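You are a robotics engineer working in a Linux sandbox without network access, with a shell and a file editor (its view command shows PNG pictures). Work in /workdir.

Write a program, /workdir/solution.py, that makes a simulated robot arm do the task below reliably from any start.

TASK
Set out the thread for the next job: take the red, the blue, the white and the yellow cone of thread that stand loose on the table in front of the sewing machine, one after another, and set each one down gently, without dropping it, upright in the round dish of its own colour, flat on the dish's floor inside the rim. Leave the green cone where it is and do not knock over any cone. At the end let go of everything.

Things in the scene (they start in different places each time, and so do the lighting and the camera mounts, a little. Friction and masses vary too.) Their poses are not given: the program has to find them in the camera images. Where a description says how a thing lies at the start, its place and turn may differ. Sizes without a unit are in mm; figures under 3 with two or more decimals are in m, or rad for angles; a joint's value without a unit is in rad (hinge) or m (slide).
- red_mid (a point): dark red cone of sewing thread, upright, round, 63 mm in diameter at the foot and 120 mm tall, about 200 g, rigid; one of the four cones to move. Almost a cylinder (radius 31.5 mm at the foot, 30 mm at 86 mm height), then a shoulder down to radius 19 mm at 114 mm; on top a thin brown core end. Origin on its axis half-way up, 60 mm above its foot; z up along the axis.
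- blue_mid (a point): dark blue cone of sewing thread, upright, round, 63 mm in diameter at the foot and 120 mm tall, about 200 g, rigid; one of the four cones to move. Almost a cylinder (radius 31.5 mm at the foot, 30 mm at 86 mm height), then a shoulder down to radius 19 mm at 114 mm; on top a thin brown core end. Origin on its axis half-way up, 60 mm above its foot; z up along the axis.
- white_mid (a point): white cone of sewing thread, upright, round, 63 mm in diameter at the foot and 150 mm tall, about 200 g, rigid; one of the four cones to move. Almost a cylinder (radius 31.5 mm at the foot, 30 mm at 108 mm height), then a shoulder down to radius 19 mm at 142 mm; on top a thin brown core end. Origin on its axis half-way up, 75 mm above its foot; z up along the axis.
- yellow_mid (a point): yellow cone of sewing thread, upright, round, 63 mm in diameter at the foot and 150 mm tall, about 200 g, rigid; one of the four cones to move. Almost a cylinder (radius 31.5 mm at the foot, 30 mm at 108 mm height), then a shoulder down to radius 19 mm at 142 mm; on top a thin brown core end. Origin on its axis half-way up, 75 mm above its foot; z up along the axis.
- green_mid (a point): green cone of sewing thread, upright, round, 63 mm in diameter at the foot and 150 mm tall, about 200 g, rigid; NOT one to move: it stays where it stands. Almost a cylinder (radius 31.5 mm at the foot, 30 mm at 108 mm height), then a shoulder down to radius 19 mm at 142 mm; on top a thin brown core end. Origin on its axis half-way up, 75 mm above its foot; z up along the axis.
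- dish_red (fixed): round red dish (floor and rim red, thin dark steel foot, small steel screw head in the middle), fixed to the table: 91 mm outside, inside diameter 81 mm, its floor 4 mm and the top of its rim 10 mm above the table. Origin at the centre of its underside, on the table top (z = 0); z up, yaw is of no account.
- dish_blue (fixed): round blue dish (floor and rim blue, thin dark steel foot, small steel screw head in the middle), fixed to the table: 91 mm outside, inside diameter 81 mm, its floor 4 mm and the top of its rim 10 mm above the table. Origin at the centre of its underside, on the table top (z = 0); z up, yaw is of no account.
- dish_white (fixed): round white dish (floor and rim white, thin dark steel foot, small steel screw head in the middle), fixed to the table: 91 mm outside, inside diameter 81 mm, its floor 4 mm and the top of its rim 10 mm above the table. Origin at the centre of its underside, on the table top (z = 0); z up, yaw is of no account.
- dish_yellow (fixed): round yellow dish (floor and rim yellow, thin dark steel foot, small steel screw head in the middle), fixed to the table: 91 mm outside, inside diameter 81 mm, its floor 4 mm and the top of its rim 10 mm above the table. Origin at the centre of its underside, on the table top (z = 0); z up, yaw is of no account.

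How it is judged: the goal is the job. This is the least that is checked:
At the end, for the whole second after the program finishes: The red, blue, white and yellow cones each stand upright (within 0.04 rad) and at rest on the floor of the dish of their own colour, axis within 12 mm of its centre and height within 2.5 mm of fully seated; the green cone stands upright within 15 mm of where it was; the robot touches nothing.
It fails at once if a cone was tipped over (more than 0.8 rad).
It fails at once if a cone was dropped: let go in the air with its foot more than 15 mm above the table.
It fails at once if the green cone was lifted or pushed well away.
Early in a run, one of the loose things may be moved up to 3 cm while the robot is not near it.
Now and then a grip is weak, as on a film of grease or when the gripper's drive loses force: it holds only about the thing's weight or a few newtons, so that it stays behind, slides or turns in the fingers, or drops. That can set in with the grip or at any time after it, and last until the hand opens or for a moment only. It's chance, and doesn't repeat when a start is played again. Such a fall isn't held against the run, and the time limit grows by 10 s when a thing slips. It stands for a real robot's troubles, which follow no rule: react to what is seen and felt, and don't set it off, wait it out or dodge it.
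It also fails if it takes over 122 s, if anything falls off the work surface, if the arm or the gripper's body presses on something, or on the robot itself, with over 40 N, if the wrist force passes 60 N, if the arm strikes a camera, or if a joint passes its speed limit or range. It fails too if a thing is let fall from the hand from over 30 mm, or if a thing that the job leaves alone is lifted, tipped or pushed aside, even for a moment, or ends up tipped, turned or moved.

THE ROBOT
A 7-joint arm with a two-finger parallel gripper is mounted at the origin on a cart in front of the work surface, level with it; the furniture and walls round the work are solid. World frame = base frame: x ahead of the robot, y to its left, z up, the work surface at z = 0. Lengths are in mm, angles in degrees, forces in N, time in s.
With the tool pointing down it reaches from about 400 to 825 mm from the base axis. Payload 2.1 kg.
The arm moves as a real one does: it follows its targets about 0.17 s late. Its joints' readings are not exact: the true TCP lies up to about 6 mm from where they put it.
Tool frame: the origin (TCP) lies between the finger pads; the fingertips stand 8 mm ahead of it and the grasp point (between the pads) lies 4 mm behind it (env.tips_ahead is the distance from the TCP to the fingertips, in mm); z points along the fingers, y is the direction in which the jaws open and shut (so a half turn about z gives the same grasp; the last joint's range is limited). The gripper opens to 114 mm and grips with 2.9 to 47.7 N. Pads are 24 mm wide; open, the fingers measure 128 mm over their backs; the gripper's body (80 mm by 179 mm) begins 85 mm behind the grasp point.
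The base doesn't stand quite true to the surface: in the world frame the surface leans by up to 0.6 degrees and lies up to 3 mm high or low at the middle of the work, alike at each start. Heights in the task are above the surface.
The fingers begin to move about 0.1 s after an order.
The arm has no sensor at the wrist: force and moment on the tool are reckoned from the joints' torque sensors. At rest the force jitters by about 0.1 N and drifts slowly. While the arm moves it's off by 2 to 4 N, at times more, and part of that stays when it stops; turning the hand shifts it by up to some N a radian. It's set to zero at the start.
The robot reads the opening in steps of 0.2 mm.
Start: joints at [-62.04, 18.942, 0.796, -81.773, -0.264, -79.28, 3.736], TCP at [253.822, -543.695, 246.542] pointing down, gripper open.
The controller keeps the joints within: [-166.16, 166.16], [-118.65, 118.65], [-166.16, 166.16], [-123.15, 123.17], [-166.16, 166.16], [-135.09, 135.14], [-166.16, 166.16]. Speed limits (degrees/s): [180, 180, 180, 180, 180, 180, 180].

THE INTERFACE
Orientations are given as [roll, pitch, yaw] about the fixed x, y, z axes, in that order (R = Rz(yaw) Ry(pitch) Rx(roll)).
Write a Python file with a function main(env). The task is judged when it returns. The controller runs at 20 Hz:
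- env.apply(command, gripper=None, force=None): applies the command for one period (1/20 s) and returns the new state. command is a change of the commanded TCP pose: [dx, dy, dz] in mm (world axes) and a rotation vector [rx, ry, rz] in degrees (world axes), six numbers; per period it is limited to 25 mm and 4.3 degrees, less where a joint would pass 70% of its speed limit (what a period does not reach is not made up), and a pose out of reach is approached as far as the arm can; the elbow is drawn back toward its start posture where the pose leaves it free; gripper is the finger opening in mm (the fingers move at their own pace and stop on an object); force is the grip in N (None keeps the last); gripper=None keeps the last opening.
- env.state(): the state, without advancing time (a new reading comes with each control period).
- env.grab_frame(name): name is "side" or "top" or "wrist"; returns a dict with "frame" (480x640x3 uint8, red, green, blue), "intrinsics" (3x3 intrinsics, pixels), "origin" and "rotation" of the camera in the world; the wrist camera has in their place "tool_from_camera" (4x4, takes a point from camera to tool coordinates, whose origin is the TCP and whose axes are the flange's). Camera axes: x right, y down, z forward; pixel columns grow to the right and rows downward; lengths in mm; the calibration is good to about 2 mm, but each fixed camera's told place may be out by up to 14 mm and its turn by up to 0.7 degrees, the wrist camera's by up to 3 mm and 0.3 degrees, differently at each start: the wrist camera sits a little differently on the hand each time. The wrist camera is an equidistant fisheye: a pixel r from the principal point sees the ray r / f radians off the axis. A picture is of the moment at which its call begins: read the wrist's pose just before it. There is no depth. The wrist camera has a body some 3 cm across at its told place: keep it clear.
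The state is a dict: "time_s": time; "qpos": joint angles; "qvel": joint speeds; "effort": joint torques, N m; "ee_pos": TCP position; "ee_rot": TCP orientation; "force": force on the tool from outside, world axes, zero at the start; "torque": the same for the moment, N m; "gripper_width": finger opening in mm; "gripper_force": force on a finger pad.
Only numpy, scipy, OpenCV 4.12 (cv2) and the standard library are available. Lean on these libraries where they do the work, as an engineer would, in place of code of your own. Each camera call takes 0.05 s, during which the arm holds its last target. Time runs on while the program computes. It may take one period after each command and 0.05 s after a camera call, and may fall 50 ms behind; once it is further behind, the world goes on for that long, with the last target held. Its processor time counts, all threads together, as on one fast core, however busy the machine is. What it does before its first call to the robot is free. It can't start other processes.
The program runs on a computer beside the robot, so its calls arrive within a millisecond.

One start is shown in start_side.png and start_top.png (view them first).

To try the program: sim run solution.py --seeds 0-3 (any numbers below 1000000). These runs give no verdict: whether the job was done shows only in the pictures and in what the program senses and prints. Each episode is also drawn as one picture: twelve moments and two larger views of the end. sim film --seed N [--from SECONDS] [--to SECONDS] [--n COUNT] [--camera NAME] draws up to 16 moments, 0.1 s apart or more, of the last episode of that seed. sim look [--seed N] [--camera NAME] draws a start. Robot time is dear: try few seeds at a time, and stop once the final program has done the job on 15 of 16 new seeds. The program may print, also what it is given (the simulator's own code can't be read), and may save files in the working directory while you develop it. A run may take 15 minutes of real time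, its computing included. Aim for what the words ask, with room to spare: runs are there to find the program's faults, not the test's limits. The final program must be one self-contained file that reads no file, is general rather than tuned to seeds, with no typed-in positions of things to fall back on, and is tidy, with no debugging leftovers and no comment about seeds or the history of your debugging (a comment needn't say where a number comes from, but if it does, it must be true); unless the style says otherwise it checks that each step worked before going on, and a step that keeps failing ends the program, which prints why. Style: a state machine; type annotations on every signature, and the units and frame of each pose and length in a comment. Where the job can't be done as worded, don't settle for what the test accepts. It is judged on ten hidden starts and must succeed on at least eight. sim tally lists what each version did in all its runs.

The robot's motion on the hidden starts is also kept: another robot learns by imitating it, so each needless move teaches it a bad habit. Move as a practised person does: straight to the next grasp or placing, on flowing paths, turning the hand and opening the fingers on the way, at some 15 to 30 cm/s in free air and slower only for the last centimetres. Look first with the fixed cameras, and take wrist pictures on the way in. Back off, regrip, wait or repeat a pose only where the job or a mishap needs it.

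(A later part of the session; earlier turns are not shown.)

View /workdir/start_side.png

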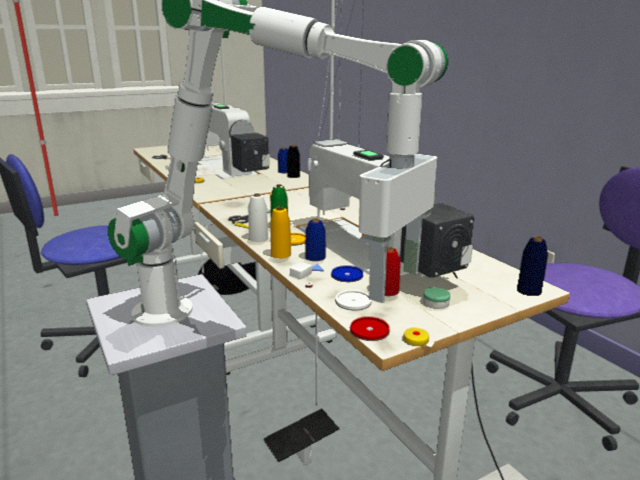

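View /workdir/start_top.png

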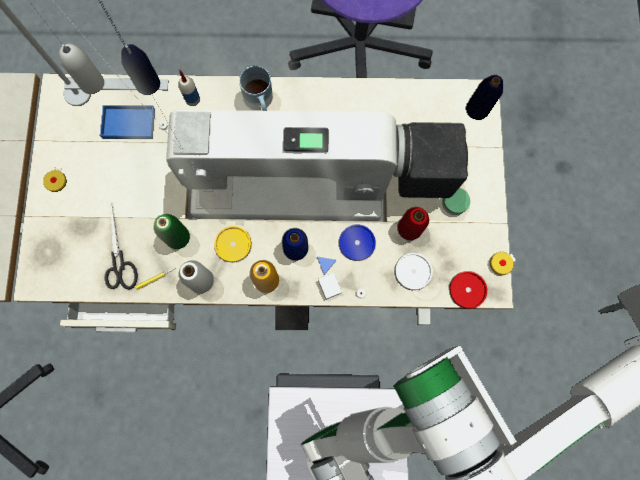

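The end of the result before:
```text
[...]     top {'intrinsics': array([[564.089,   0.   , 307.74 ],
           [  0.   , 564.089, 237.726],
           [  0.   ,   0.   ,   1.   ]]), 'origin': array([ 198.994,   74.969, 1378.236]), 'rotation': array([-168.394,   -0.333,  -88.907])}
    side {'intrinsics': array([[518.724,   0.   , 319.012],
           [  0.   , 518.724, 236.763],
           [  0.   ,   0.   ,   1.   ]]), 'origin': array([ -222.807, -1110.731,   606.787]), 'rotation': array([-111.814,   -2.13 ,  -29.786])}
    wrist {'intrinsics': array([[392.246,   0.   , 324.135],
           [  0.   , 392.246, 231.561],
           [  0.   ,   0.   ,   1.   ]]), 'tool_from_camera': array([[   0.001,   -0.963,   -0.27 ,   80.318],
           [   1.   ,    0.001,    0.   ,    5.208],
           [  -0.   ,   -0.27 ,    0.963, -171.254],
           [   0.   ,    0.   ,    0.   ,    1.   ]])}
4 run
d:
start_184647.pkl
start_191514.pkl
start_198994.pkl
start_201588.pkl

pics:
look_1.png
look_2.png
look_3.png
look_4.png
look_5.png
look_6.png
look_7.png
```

```bash
cd /workdir; cat > rect.py <<'E'
import pickle,glob,cv2,numpy as np
from scipy.spatial.transform import Rotation as R
out=[]
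for f in sorted(glob.glob('d/start_*.pkl'))[:2]:
    s,F=pickle.load(open(f,'rb')); c=F['top']
    Rm=R.from_euler('xyz',c['rotation'],degrees=True).as_matrix();K=np.array(c['intrinsics'])
    X,Y=np.meshgrid(np.arange(950,300,-1),np.arange(700,-600,-1),indexing='ij')
    P=(np.stack([X,Y,0*X],-1)-c['origin'])@Rm; uv=(P/P[...,2:])@K.T
    im=cv2.remap(c['frame'][...,::-1].copy(),uv[...,0].astype('f'),uv[...,1].astype('f'),cv2.INTER_CUBIC)
    for x in range(400,950,100): cv2.line(im,(0,950-x),(1300,950-x),(255,0,255),1);cv2.putText(im,str(x),(0,950-x),0,.5,(255,0,255))
    for y in range(-500,700,100): cv2.line(im,(700-y,0),(700-y,650),(255,0,255),1);cv2.putText(im,str(y),(700-y,640),0,.5,(255,0,255))
    out.append(im)
cv2.imwrite('m.png',np.vstack(out))
cv2.imwrite('m2.png',cv2.resize(F['side']['frame'][100:400,180:600,::-1],None,fx=3,fy=3,interpolation=cv2.INTER_CUBIC))
E
python3 rect.py
```

View /workdir/m.png

View /workdir/m2.png

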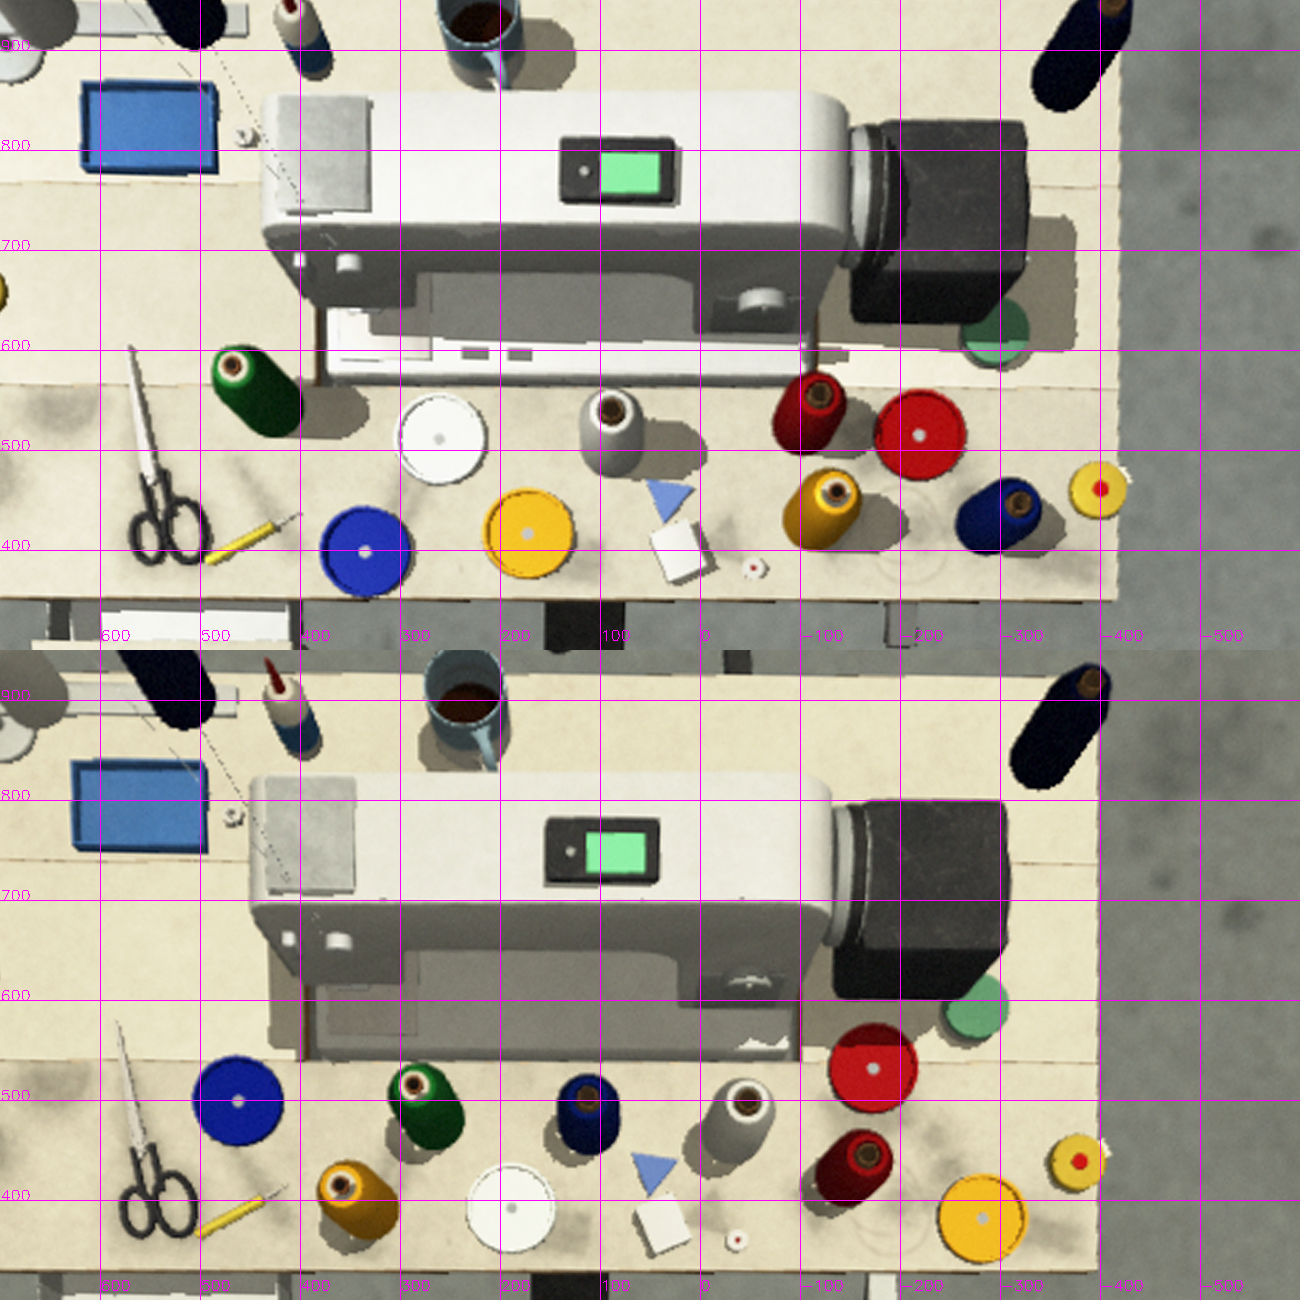

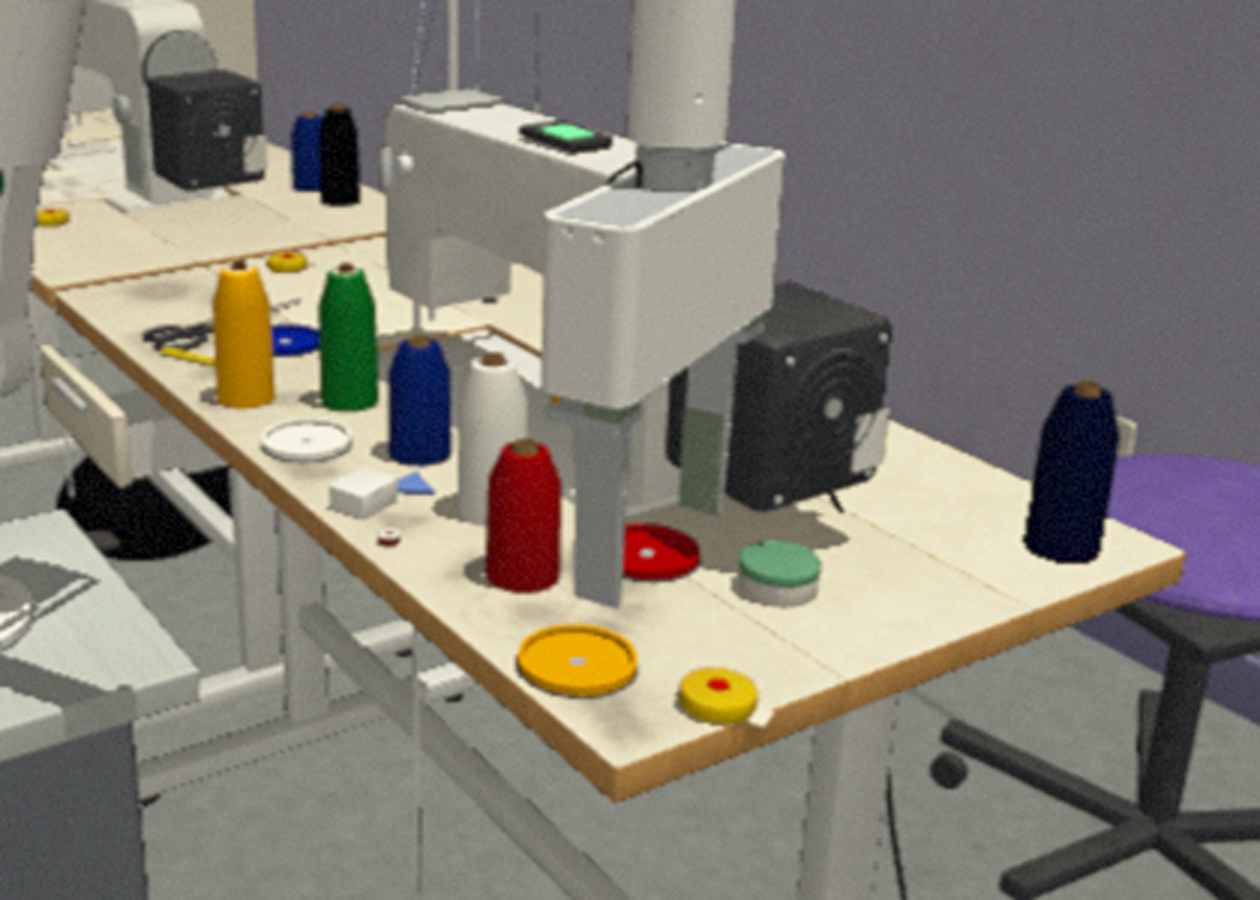

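```bash
cd /workdir; cat > survey.py <<'E'
import numpy as np, pickle
from scipy.spatial.transform import Rotation as R
def main(env):
    s=env.state(); L=[];W=[]
    F={n:env.grab_frame(n) for n in ('top','side','wrist')}
    c={'p':np.array(s['ee_pos']),'R':R.from_euler('xyz',s['ee_rot'],degrees=True)}
    def go(p,yaw,T,g=None,snap=True):
        p0=c['p'];R1=R.from_euler('xyz',[180,0,yaw],degrees=True);rv=(R1*c['R'].inv()).as_rotvec(degrees=True)
        n=int(T*20);u=np.linspace(0,1,n+1);u=u*u*(3-2*u)
        for i,d in enumerate(np.r_[np.diff(u),np.zeros(8)]):
            st=env.apply(np.r_[(np.array(p)-p0)*d,rv*d],gripper=g);L.append((p0+(np.array(p)-p0)*u[min(i+1,n)],st))
            if i==n//2: W.append((env.state(),env.grab_frame('wrist')))
        c['p']=np.array(p,float);c['R']=R1
        W.append((env.state(),env.grab_frame('wrist')))
        print(p,yaw,st['ee_pos'].round(1),st['ee_rot'].round(1),st['qpos'].round(0),st['force'].round(1),st['gripper_width'])
    go([190,-400,90],-65,1.2,62)
    go([170,-360,90],-65,.6,90)
    go([170,-360,270],-65,1.2)
    go([400,-300,270],0,1.6)
    for y in (-150,0,150,300,430): go([440,y,250],0,1)
    go([440,200,220],40,1.5)
    go([440,-100,220],-40,2)
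    pickle.dump((F,W,L),open('d/survey_%d.pkl'%(int(abs(F['top']['origin'][0])*1000)),'wb'))
E
sim run survey.py --seeds 4; ls d pics
```

```text
seed 4: ran (20.05 s)
  peaks (forces smoothed over 0.04 s; joint_speed as a share of its limit): {'wrist_N': 1.46, 'joint_speed': 0.33}
  printed:
    [190, -400, 90] -65 [ 188.5 -402.4   92.5] [179.9  -0.2 -65.2] [ -57.    9.   -3. -116.    1.  -55.    5.] [ 0.8 -0.7  0.2] 62.016
    [170, -360, 90] -65 [ 168.5 -362.3   92. ] [179.9  -0.2 -65.1] [ -54.    5.   -6. -121.    1.  -54.    5.] [0.8 0.7 0.8] 89.964
    [170, -360, 270] -65 [ 168.3 -362.3  271.5] [180.   -0.2 -65.2] [ -54.   -5.   -6. -106.   -1.  -79.    6.] [ 0.7  0.8 -1. ] 89.964
    [400, -300, 270] 0 [ 398.8 -302.1  272.2] [179.9  -0.3  -0. ] [-38.   6.   5. -95.  -0. -79. -32.] [ 5.5 -2.   0.3] 89.964
    [440, -150, 250] 0 [ 438.4 -152.1  252.3] [179.9  -0.3  -0.2] [ -22.    2.    8. -102.   -0.  -76.  -14.] [ 6.3 -0.3 -0.4] 89.964
    [440, 0, 250] 0 [437.5  -2.2 252. ] [ 1.799e+02 -3.000e-01 -1.000e-01] [  -5.   -2.   10. -105.    0.  -76.    5.] [ 6.2 -2.1  0.7] 89.964
    [440, 150, 250] 0 [438.4 147.7 252. ] [ 1.799e+02 -2.000e-01 -1.000e-01] [  12.    1.   12. -103.   -0.  -76.   24.] [ 5.4 -1.1  0.1] 89.964
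    [440, 300, 250] 0 [438.7 297.4 252.1] [179.9  -0.3  -0.2] [ 28.   9.  12. -94.  -2. -77.  40.] [ 4.8 -1.1  0.6] 89.964
    [440, 430, 250] 0 [439.  427.2 252.1] [180.   -0.3  -0.2] [ 39.  19.  11. -81.  -4. -80.  51.] [ 5.3 -1.7  0.4] 89.964
    [440, 200, 220] 40 [438.  200.5 222. ] [180.   -0.3  40.2] [  29.    6.    0. -101.    0.  -73.  -11.] [ 6.5  0.2 -0.6] 89.964
    [440, -100, 220] -40 [ 438.7 -102.3  221.7] [179.9  -0.2 -40.2] [   7.    4.  -16. -103.    1.  -72.   31.] [ 1.2 -0.5 -0.1] 89.964
seed 4 drawn, picture: /workdir/pics/film_5_4.png
1 run
d:
start_184647.pkl
start_191514.pkl
start_198994.pkl
start_201588.pkl
survey_195372.pkl

pics:
film_5_4.png
look_1.png
look_2.png
look_3.png
look_4.png
look_5.png
look_6.png
look_7.png
```

```bash
cd /workdir; cat > v.py <<'E'
import pickle,glob,cv2,numpy as np
np.set_printoptions(precision=1,suppress=True,linewidth=200)
F,W,L=pickle.load(open('d/survey_195372.pkl','rb'))
for p,s in L[:36]: print(round(s['time_s'],2),p,s['ee_pos'],s['force'],round(s['gripper_width'],1))
print(len(W))
I=[W[i][1]['frame'][...,::-1] for i in (1,7,9,11,13,15,17,19,21)]
cv2.imwrite('m.png',np.vstack([np.hstack(I[i:i+3]) for i in (0,3,6)]))
E
python3 v.py
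```

View /workdir/m.png

View /workdir/pics/film_5_4.png

```text
0.2 [ 255.  -540.6  243.7] [ 255.5 -541.2  244.6] [ 0.4 -0.2  0. ] 113.6
0.25 [ 254.  -538.5  241.5] [ 255.5 -541.1  244.6] [0.4 0.1 0.2] 113.6
0.3 [ 252.5 -535.2  237.9] [ 255.6 -541.2  244.8] [ 1.  -0.6  0.8] 110.6
0.35 [ 250.5 -530.8  233.1] [ 254.7 -540.6  243.9] [ 0.9 -0.2  0.4] 105.3
0.4 [ 248.  -525.4  227.2] [ 253.1 -538.9  241.7] [ 1.4 -0.   0.5] 98.9
0.45 [ 245.1 -519.2  220.4] [ 251.  -536.1  238.3] [1.5 0.6 1. ] 92.4
0.5 [ 241.9 -512.2  212.8] [ 248.5 -532.2  233.8] [1.9 0.7 1.2] 85.7
0.55 [ 238.4 -504.7  204.5] [ 245.7 -527.4  228.3] [0.2 0.2 0. ] 78.9
0.6 [ 234.7 -496.6  195.6] [ 242.6 -521.7  221.9] [2.2 0.1 0.6] 72.2
0.65 [ 230.8 -488.1  186.4] [ 239.2 -515.3  214.6] [1.5 1.  0.7] 66.1
0.7 [ 226.7 -479.4  176.9] [ 235.7 -508.1  206.8] [1.2 0.2 0.5] 63.4
0.75 [ 222.7 -470.6  167.3] [ 232.3 -500.3  198.3] [1.8 0.6 0.9] 62.4
0.8 [ 218.6 -461.8  157.6] [ 228.6 -492.1  189.4] [1.8 0.6 0.6] 62.2
0.9 [ 214.6 -453.1  148.1] [ 220.8 -474.4  172.4] [ 2.6  0.3 -0.4] 62.0
0.95 [ 210.7 -444.7  138.9] [ 218.3 -467.8  165.6] [1.4 0.3 0.4] 62.0
1.0 [ 206.9 -436.6  130.1] [ 216.7 -463.   158.3] [1.9 0.9 1.2] 62.0
1.05 [ 203.4 -429.   121.8] [ 213.7 -455.7  150.5] [2.2 0.6 1.4] 62.0
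1.1 [ 200.2 -422.1  114.1] [ 210.  -448.1  142.1] [ 0.9 -0.3  0.9] 62.0
1.15 [ 197.3 -415.8  107.3] [ 206.5 -440.6  133.9] [ 1.1 -0.2  0.9] 62.0
1.2 [ 194.8 -410.5  101.4] [ 203.  -433.2  126. ] [ 1.3  0.  -0.4] 62.0
1.25 [ 192.8 -406.1   96.6] [ 199.6 -425.9  118.7] [1.6 0.1 1.2] 62.0
1.3 [ 191.3 -402.8   93. ] [ 196.2 -418.8  112.1] [0.8 0.2 0.9] 62.0
1.35 [ 190.3 -400.7   90.8] [ 193.4 -412.9  106.3] [0.9 0.2 0.6] 62.0
1.4 [ 190. -400.   90.] [ 191.3 -408.6  101.6] [1.  0.4 1. ] 62.0
1.45 [ 190. -400.   90.] [ 190.  -405.6   98. ] [1.4 0.2 0.6] 62.0
1.5 [ 190. -400.   90.] [ 189.2 -403.9   95.7] [ 1.  -0.   0.5] 62.0
1.55 [ 190. -400.   90.] [ 188.8 -403.    94.3] [0.2 0.3 0.4] 62.0
1.6 [ 190. -400.   90.] [ 188.6 -402.6   93.4] [-0.   0.1  0.6] 62.0
1.65 [ 190. -400.   90.] [ 188.5 -402.4   93. ] [ 0.5 -0.9 -0.1] 62.0
1.7 [ 190. -400.   90.] [ 188.5 -402.4   92.7] [ 0.7 -0.5 -0.3] 62.0
1.75 [ 190. -400.   90.] [ 188.5 -402.4   92.5] [ 0.9 -0.8  0.1] 62.0
1.8 [ 190. -400.   90.] [ 188.5 -402.4   92.5] [ 0.8 -0.7  0.2] 62.0
1.9 [ 189.6 -399.2   90. ] [ 188.5 -402.4   92.4] [ 0.3 -0.5  0.2] 62.0
1.95 [ 188.5 -397.    90. ] [ 188.5 -402.4   92.3] [ 0.5 -0.4  0.4] 62.0
2.0 [ 186.9 -393.8   90. ] [ 188.6 -402.6   92. ] [ 1.1 -0.3 -0. ] 64.9
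2.05 [ 184.8 -389.6   90. ] [ 188.5 -402.2   92. ] [ 1.1 -1.   0.3] 70.4
22
```

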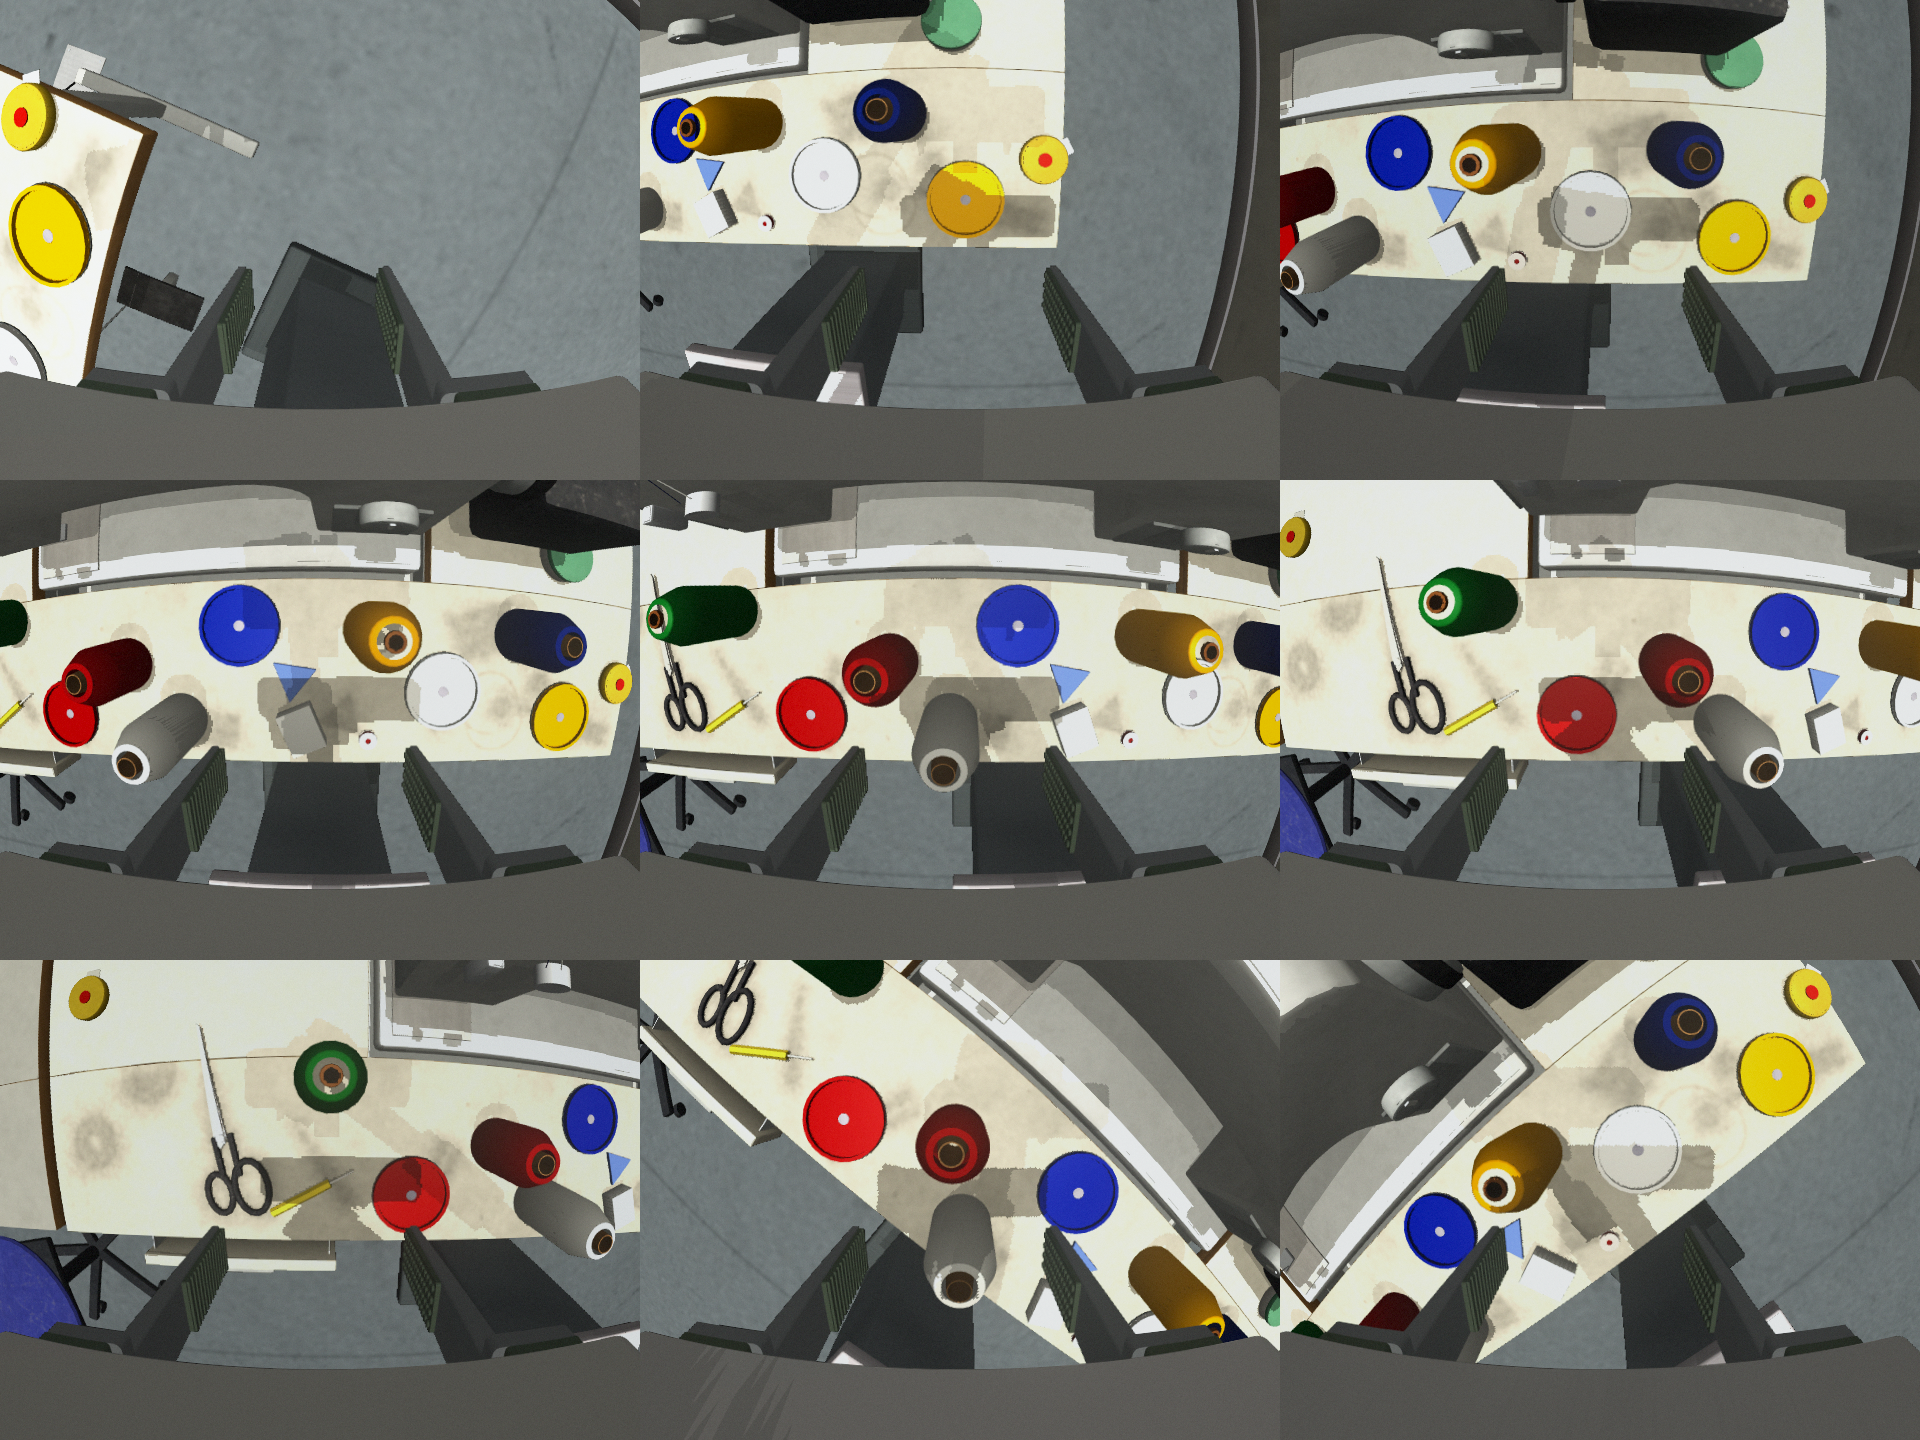

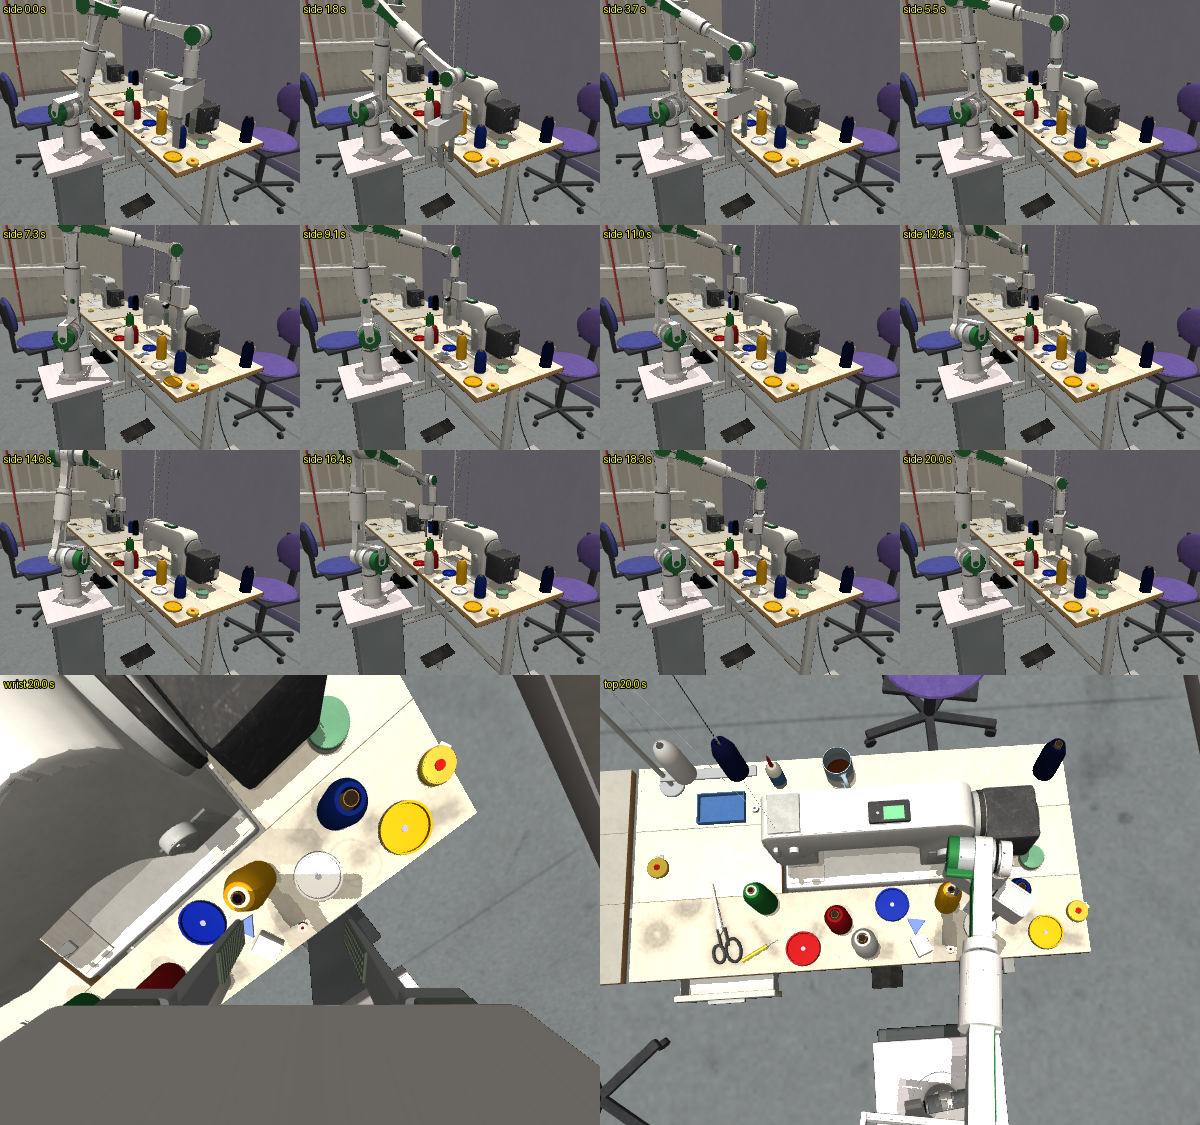

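```bash
cd /workdir; cat > tri.py <<'E'
import pickle,glob,cv2,numpy as np
from scipy.spatial.transform import Rotation as R
np.set_printoptions(precision=1,suppress=True,linewidth=200)
F,W,L=pickle.load(open('d/survey_195372.pkl','rb'))
def ray(i,u,v):
    if isinstance(i,str):
        c=F[i];d=R.from_euler('xyz',c['rotation'],degrees=True).as_matrix()@np.linalg.inv(c['intrinsics'])@[u,v,1];return np.array(c['origin']),d/np.linalg.norm(d)
    s,c=W[i];K=np.array(c['intrinsics']);T=np.array(c['tool_from_camera']);Rt=R.from_euler('xyz',s['ee_rot'],degrees=True).as_matrix()
    a=(np.array([u,v])-K[:2,2])/K[0,0];t=np.linalg.norm(a);d=np.r_[a/t*np.sin(t),np.cos(t)]
    return s['ee_pos']+Rt@T[:3,3],Rt@T[:3,:3]@d
def tri(n,*obs):
    A=0;b=0;rs=[ray(*o) for o in obs]
    for o,d in rs: M=np.eye(3)-np.outer(d,d);A=A+M;b=b+M@o
    p=np.linalg.solve(A,b);print(n,p,np.array([np.linalg.norm(np.cross(p-o,d)) for o,d in rs]))
if __name__=='__main__':
    tri('knob',(9,185,52),(11,391,43),(13,566,69))
    tri('pillar',(11,318,47),(13,510,57))
    tri('headknob',(13,62,36),(17,553,28))
    tri('motor corner',(9,438,54),(11,565,71))
    tri('blue dish',(9,118,153),(11,239,145),(13,378,146),(15,505,152),(19,438,233),(21,160,271))
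    tri('white dish',(7,184,175),(9,310,211),(11,443,211),(13,553,214),(21,358,190))
    tri('yellow dish',(1,48,236),(7,325,200),(9,455,238),(11,560,237),(21,497,115))
    tri('red dish',(11,70,234),(13,171,235),(15,296,235),(17,411,235),(19,203,159))
    tri('bobbin',(7,127,222),(9,237,261),(11,368,261),(13,491,260))
    tri('box',(9,172,276),(11,297,279),(13,431,277))
    tri('red top',(11,74,204),(13,224,202),(15,409,202),(17,546,204))
    for i in (11,13,15):
        o,d=ray(i,320,0);print(o,[o+d*(z-o[2])/d[2] for z in (150,200,250)])
    cv2.imwrite('m.png',np.vstack([np.hstack([cv2.resize(F[n]['frame'][60:300,140:500,::-1],None,fx=2.5,fy=2.5,interpolation=cv2.INTER_CUBIC) for n in ('top','side')]),cv2.resize(np.hstack([W[i][1]['frame'][...,::-1] for i in (19,21)]),(1800,675))]))
E
python3 tri.py
```

View /workdir/m.png

```text
knob [578.  -55.1 140.3] [0.4 1.5 1.5]
pillar [578.1  -3.4 134.1] [1.7 1.7]
headknob [581.8 293.9 227.8] [0. 0.]
motor corner [ 593.1 -269.3   44.9] [0.2 0.2]
blue dish [497.7  84.2   2.5] [0.7 0.8 0.6 1.1 0.6 0.7]
white dish [ 425.2 -142.5    2.5] [1.1 0.5 0.1 1.  0.3]
yellow dish [ 394.  -309.5    2.1] [1.5 0.7 0.5 0.7 0.9]
red dish [398.3 323.1   2. ] [0.3 0.6 0.3 0.1 0.2]
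bobbin [368.1 -58.2   5.3] [2.5 1.  1.1 1.3]
box [352.4  21.2  19.6] [1.  1.7 0.7]
red top [458.9 223.4 116.8] [0.6 0.4 0.4 0.1]
[517.1  -7.4 423.6] [array([608.3,  -5.1, 150. ]), array([591.6,  -5.5, 200. ]), array([574.9,  -5.9, 250. ])]
[518.  142.5 423.6] [array([609.2, 144.9, 150. ]), array([592.5, 144.5, 200. ]), array([575.8, 144. , 250. ])]
[518.1 292.2 423.8] [array([609.6, 294.4, 150. ]), array([592.9, 294. , 200. ]), array([576.2, 293.6, 250. ])]
```

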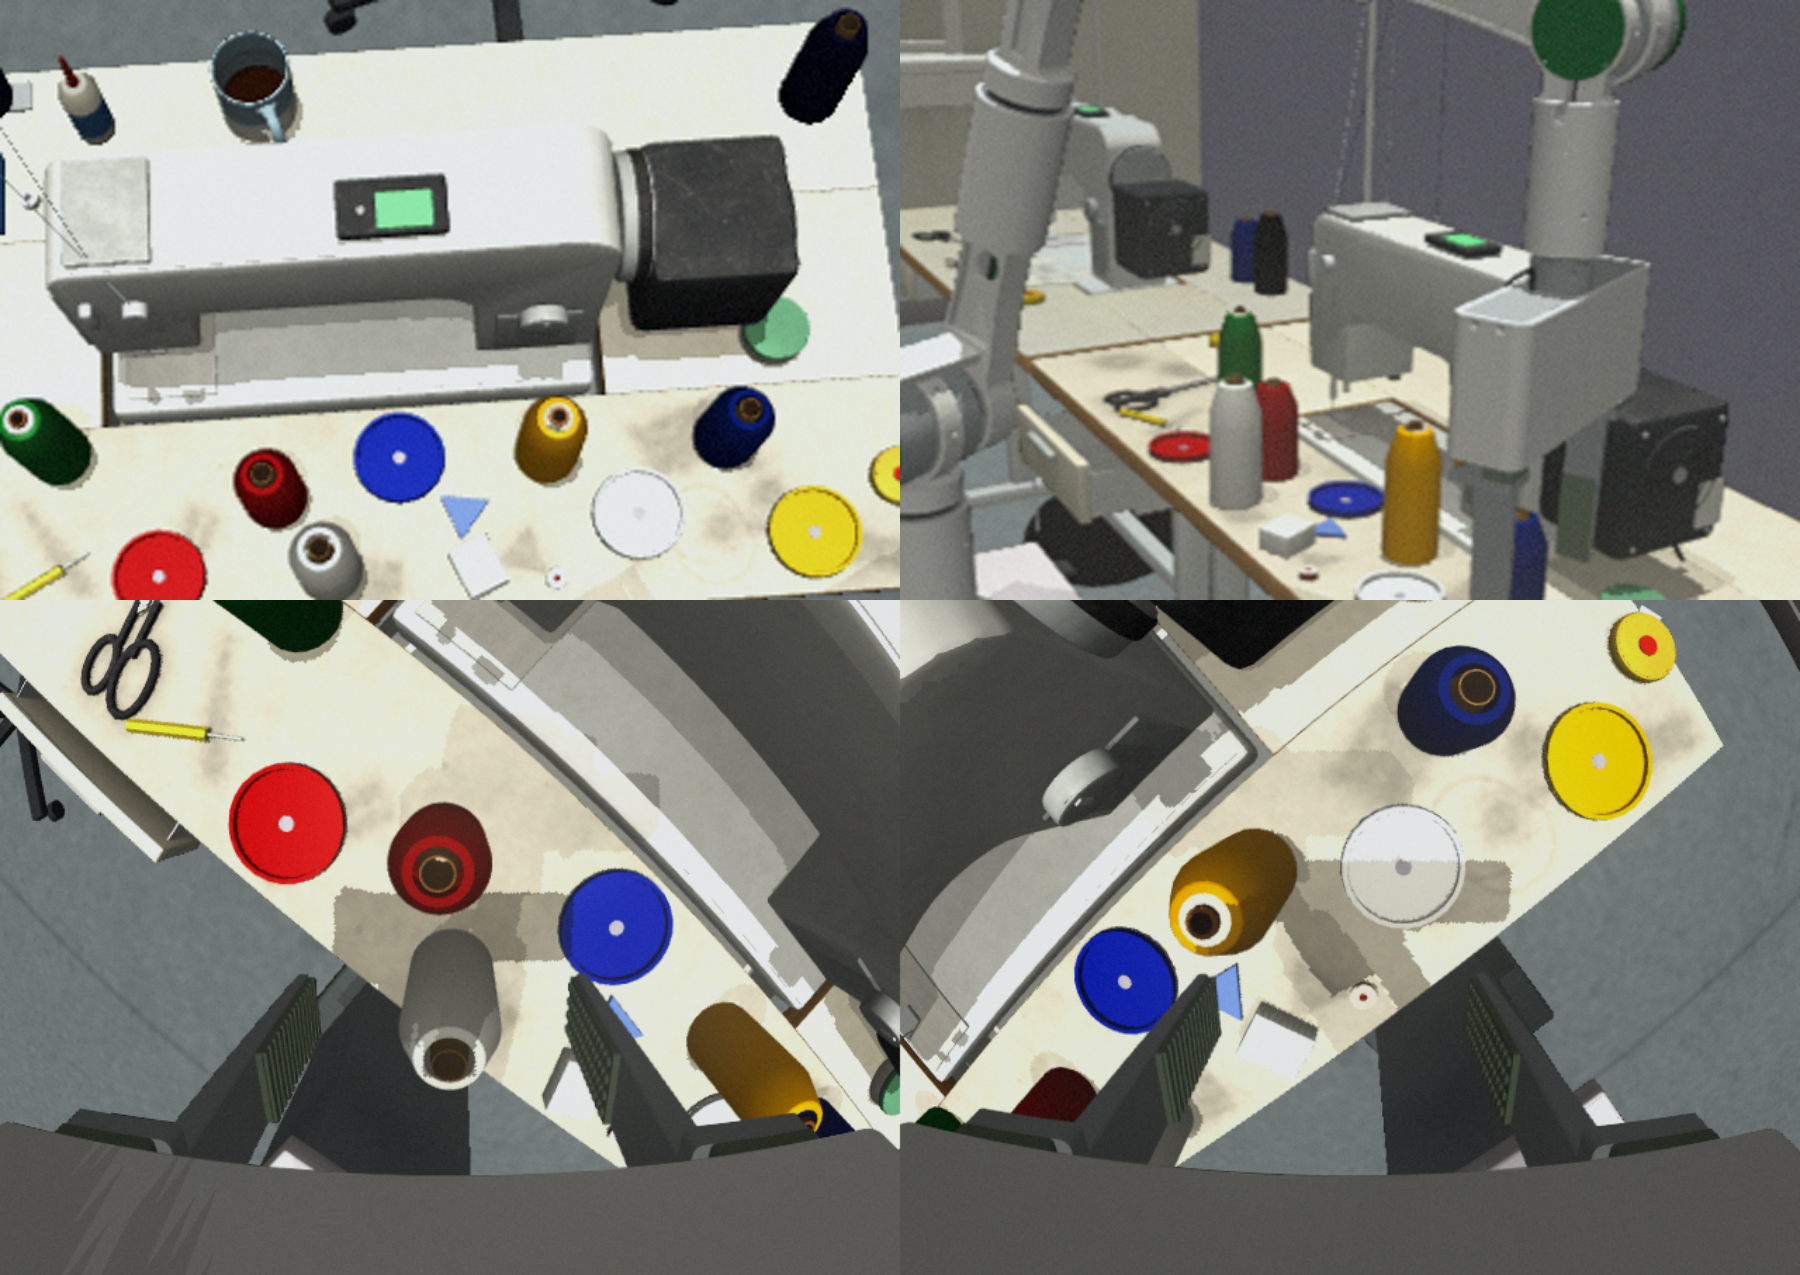

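```bash
cd /workdir; cat > geo.py <<'E'
import tri; from tri import *
from scipy.optimize import least_squares
S=[s for _,s in L]
P=np.array([s['ee_pos'] for s in S]);Q=np.array([s['qpos'] for s in S]);RR=R.from_euler('xyz',[s['ee_rot'] for s in S],degrees=True)
def fk(p,Q,sg):
    Rm=R.identity(len(Q));x=np.zeros((len(Q),3));out=[]
    offs=[[0,0,p[0]],[0,0,0],[p[4],p[7],p[1]],[p[5],0,0],[0,p[8],p[2]],[p[6],0,0],[0,0,p[3]]]
    for j,a in enumerate('zyzyzyz'):
        Rm=Rm*R.from_euler(a,sg[j]*Q[:,j],degrees=True);x=x+Rm.apply(offs[j]);out.append(x)
    return out,Rm
sg=[1,1,1,-1,1,-1,1]
r=least_squares(lambda p:np.r_[(fk(p,Q,sg)[0][-1]-P).ravel(),.001*(p[0]-300)],[300,500,500,400,0,0,0,0,0]);print(r.x,np.abs(r.fun).max())
s,F1=pickle.load(open('d/start_191514.pkl','rb'));tri.F=F1
Rt=R.from_euler('xyz',s['ee_rot'],degrees=True)
for n,u,v,z in [('b',545,385,-89),('b',635,402,-89),('b',772,308,-89),('t',577,597,8),('t',620,605,8),('t',683,505,8),('t',720,513,8)]:
    o,d=ray('side',180+u/3-.33,100+v/3-.33);o=Rt.inv().apply(o-s['ee_pos']);d=Rt.inv().apply(d);print(n,o+d*(z-o[2])/d[2])
I=[]
for f in sorted(glob.glob('d/start_*.pkl')):
    s,Fs=pickle.load(open(f,'rb'));c=Fs['wrist'];K=np.array(c['intrinsics']);T=np.array(c['tool_from_camera'])
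    im=cv2.resize(c['frame'][...,::-1],None,fx=3,fy=3,interpolation=cv2.INTER_CUBIC);im=cv2.convertScaleAbs(im,alpha=1.7)
    for sy in (-57,57):
        X=(np.array([[12,sy,8],[-12,sy,8],[-12,sy,-35],[12,sy,-35]])-T[:3,3])@T[:3,:3];rho=np.hypot(X[:,0],X[:,1]);uv=X[:,:2]*(np.arctan2(rho,X[:,2])/rho)[:,None]*K[0,0]+K[:2,2]
        cv2.polylines(im,[(uv*3+1).astype(int)],True,(0,0,255))
    I.append(im[750:1320,300:1700])
cv2.imwrite('m.png',np.vstack(I[:3]))
E
python3 geo.py
```

View /workdir/m.png

```text
[398.1 498.  460.5 502.8   5.8  35.8   4.   -1.9 -35.7] 21.257961057623277
b [-55.   5. -89.]
b [ -6.3  -1.8 -89. ]
b [ -13.4 -195.7  -89. ]
t [-12.2  36.    8. ]
t [ 9.6 30.3  8. ]
t [ -17.8 -100.1    8. ]
t [   4.2 -103.     8. ]
```

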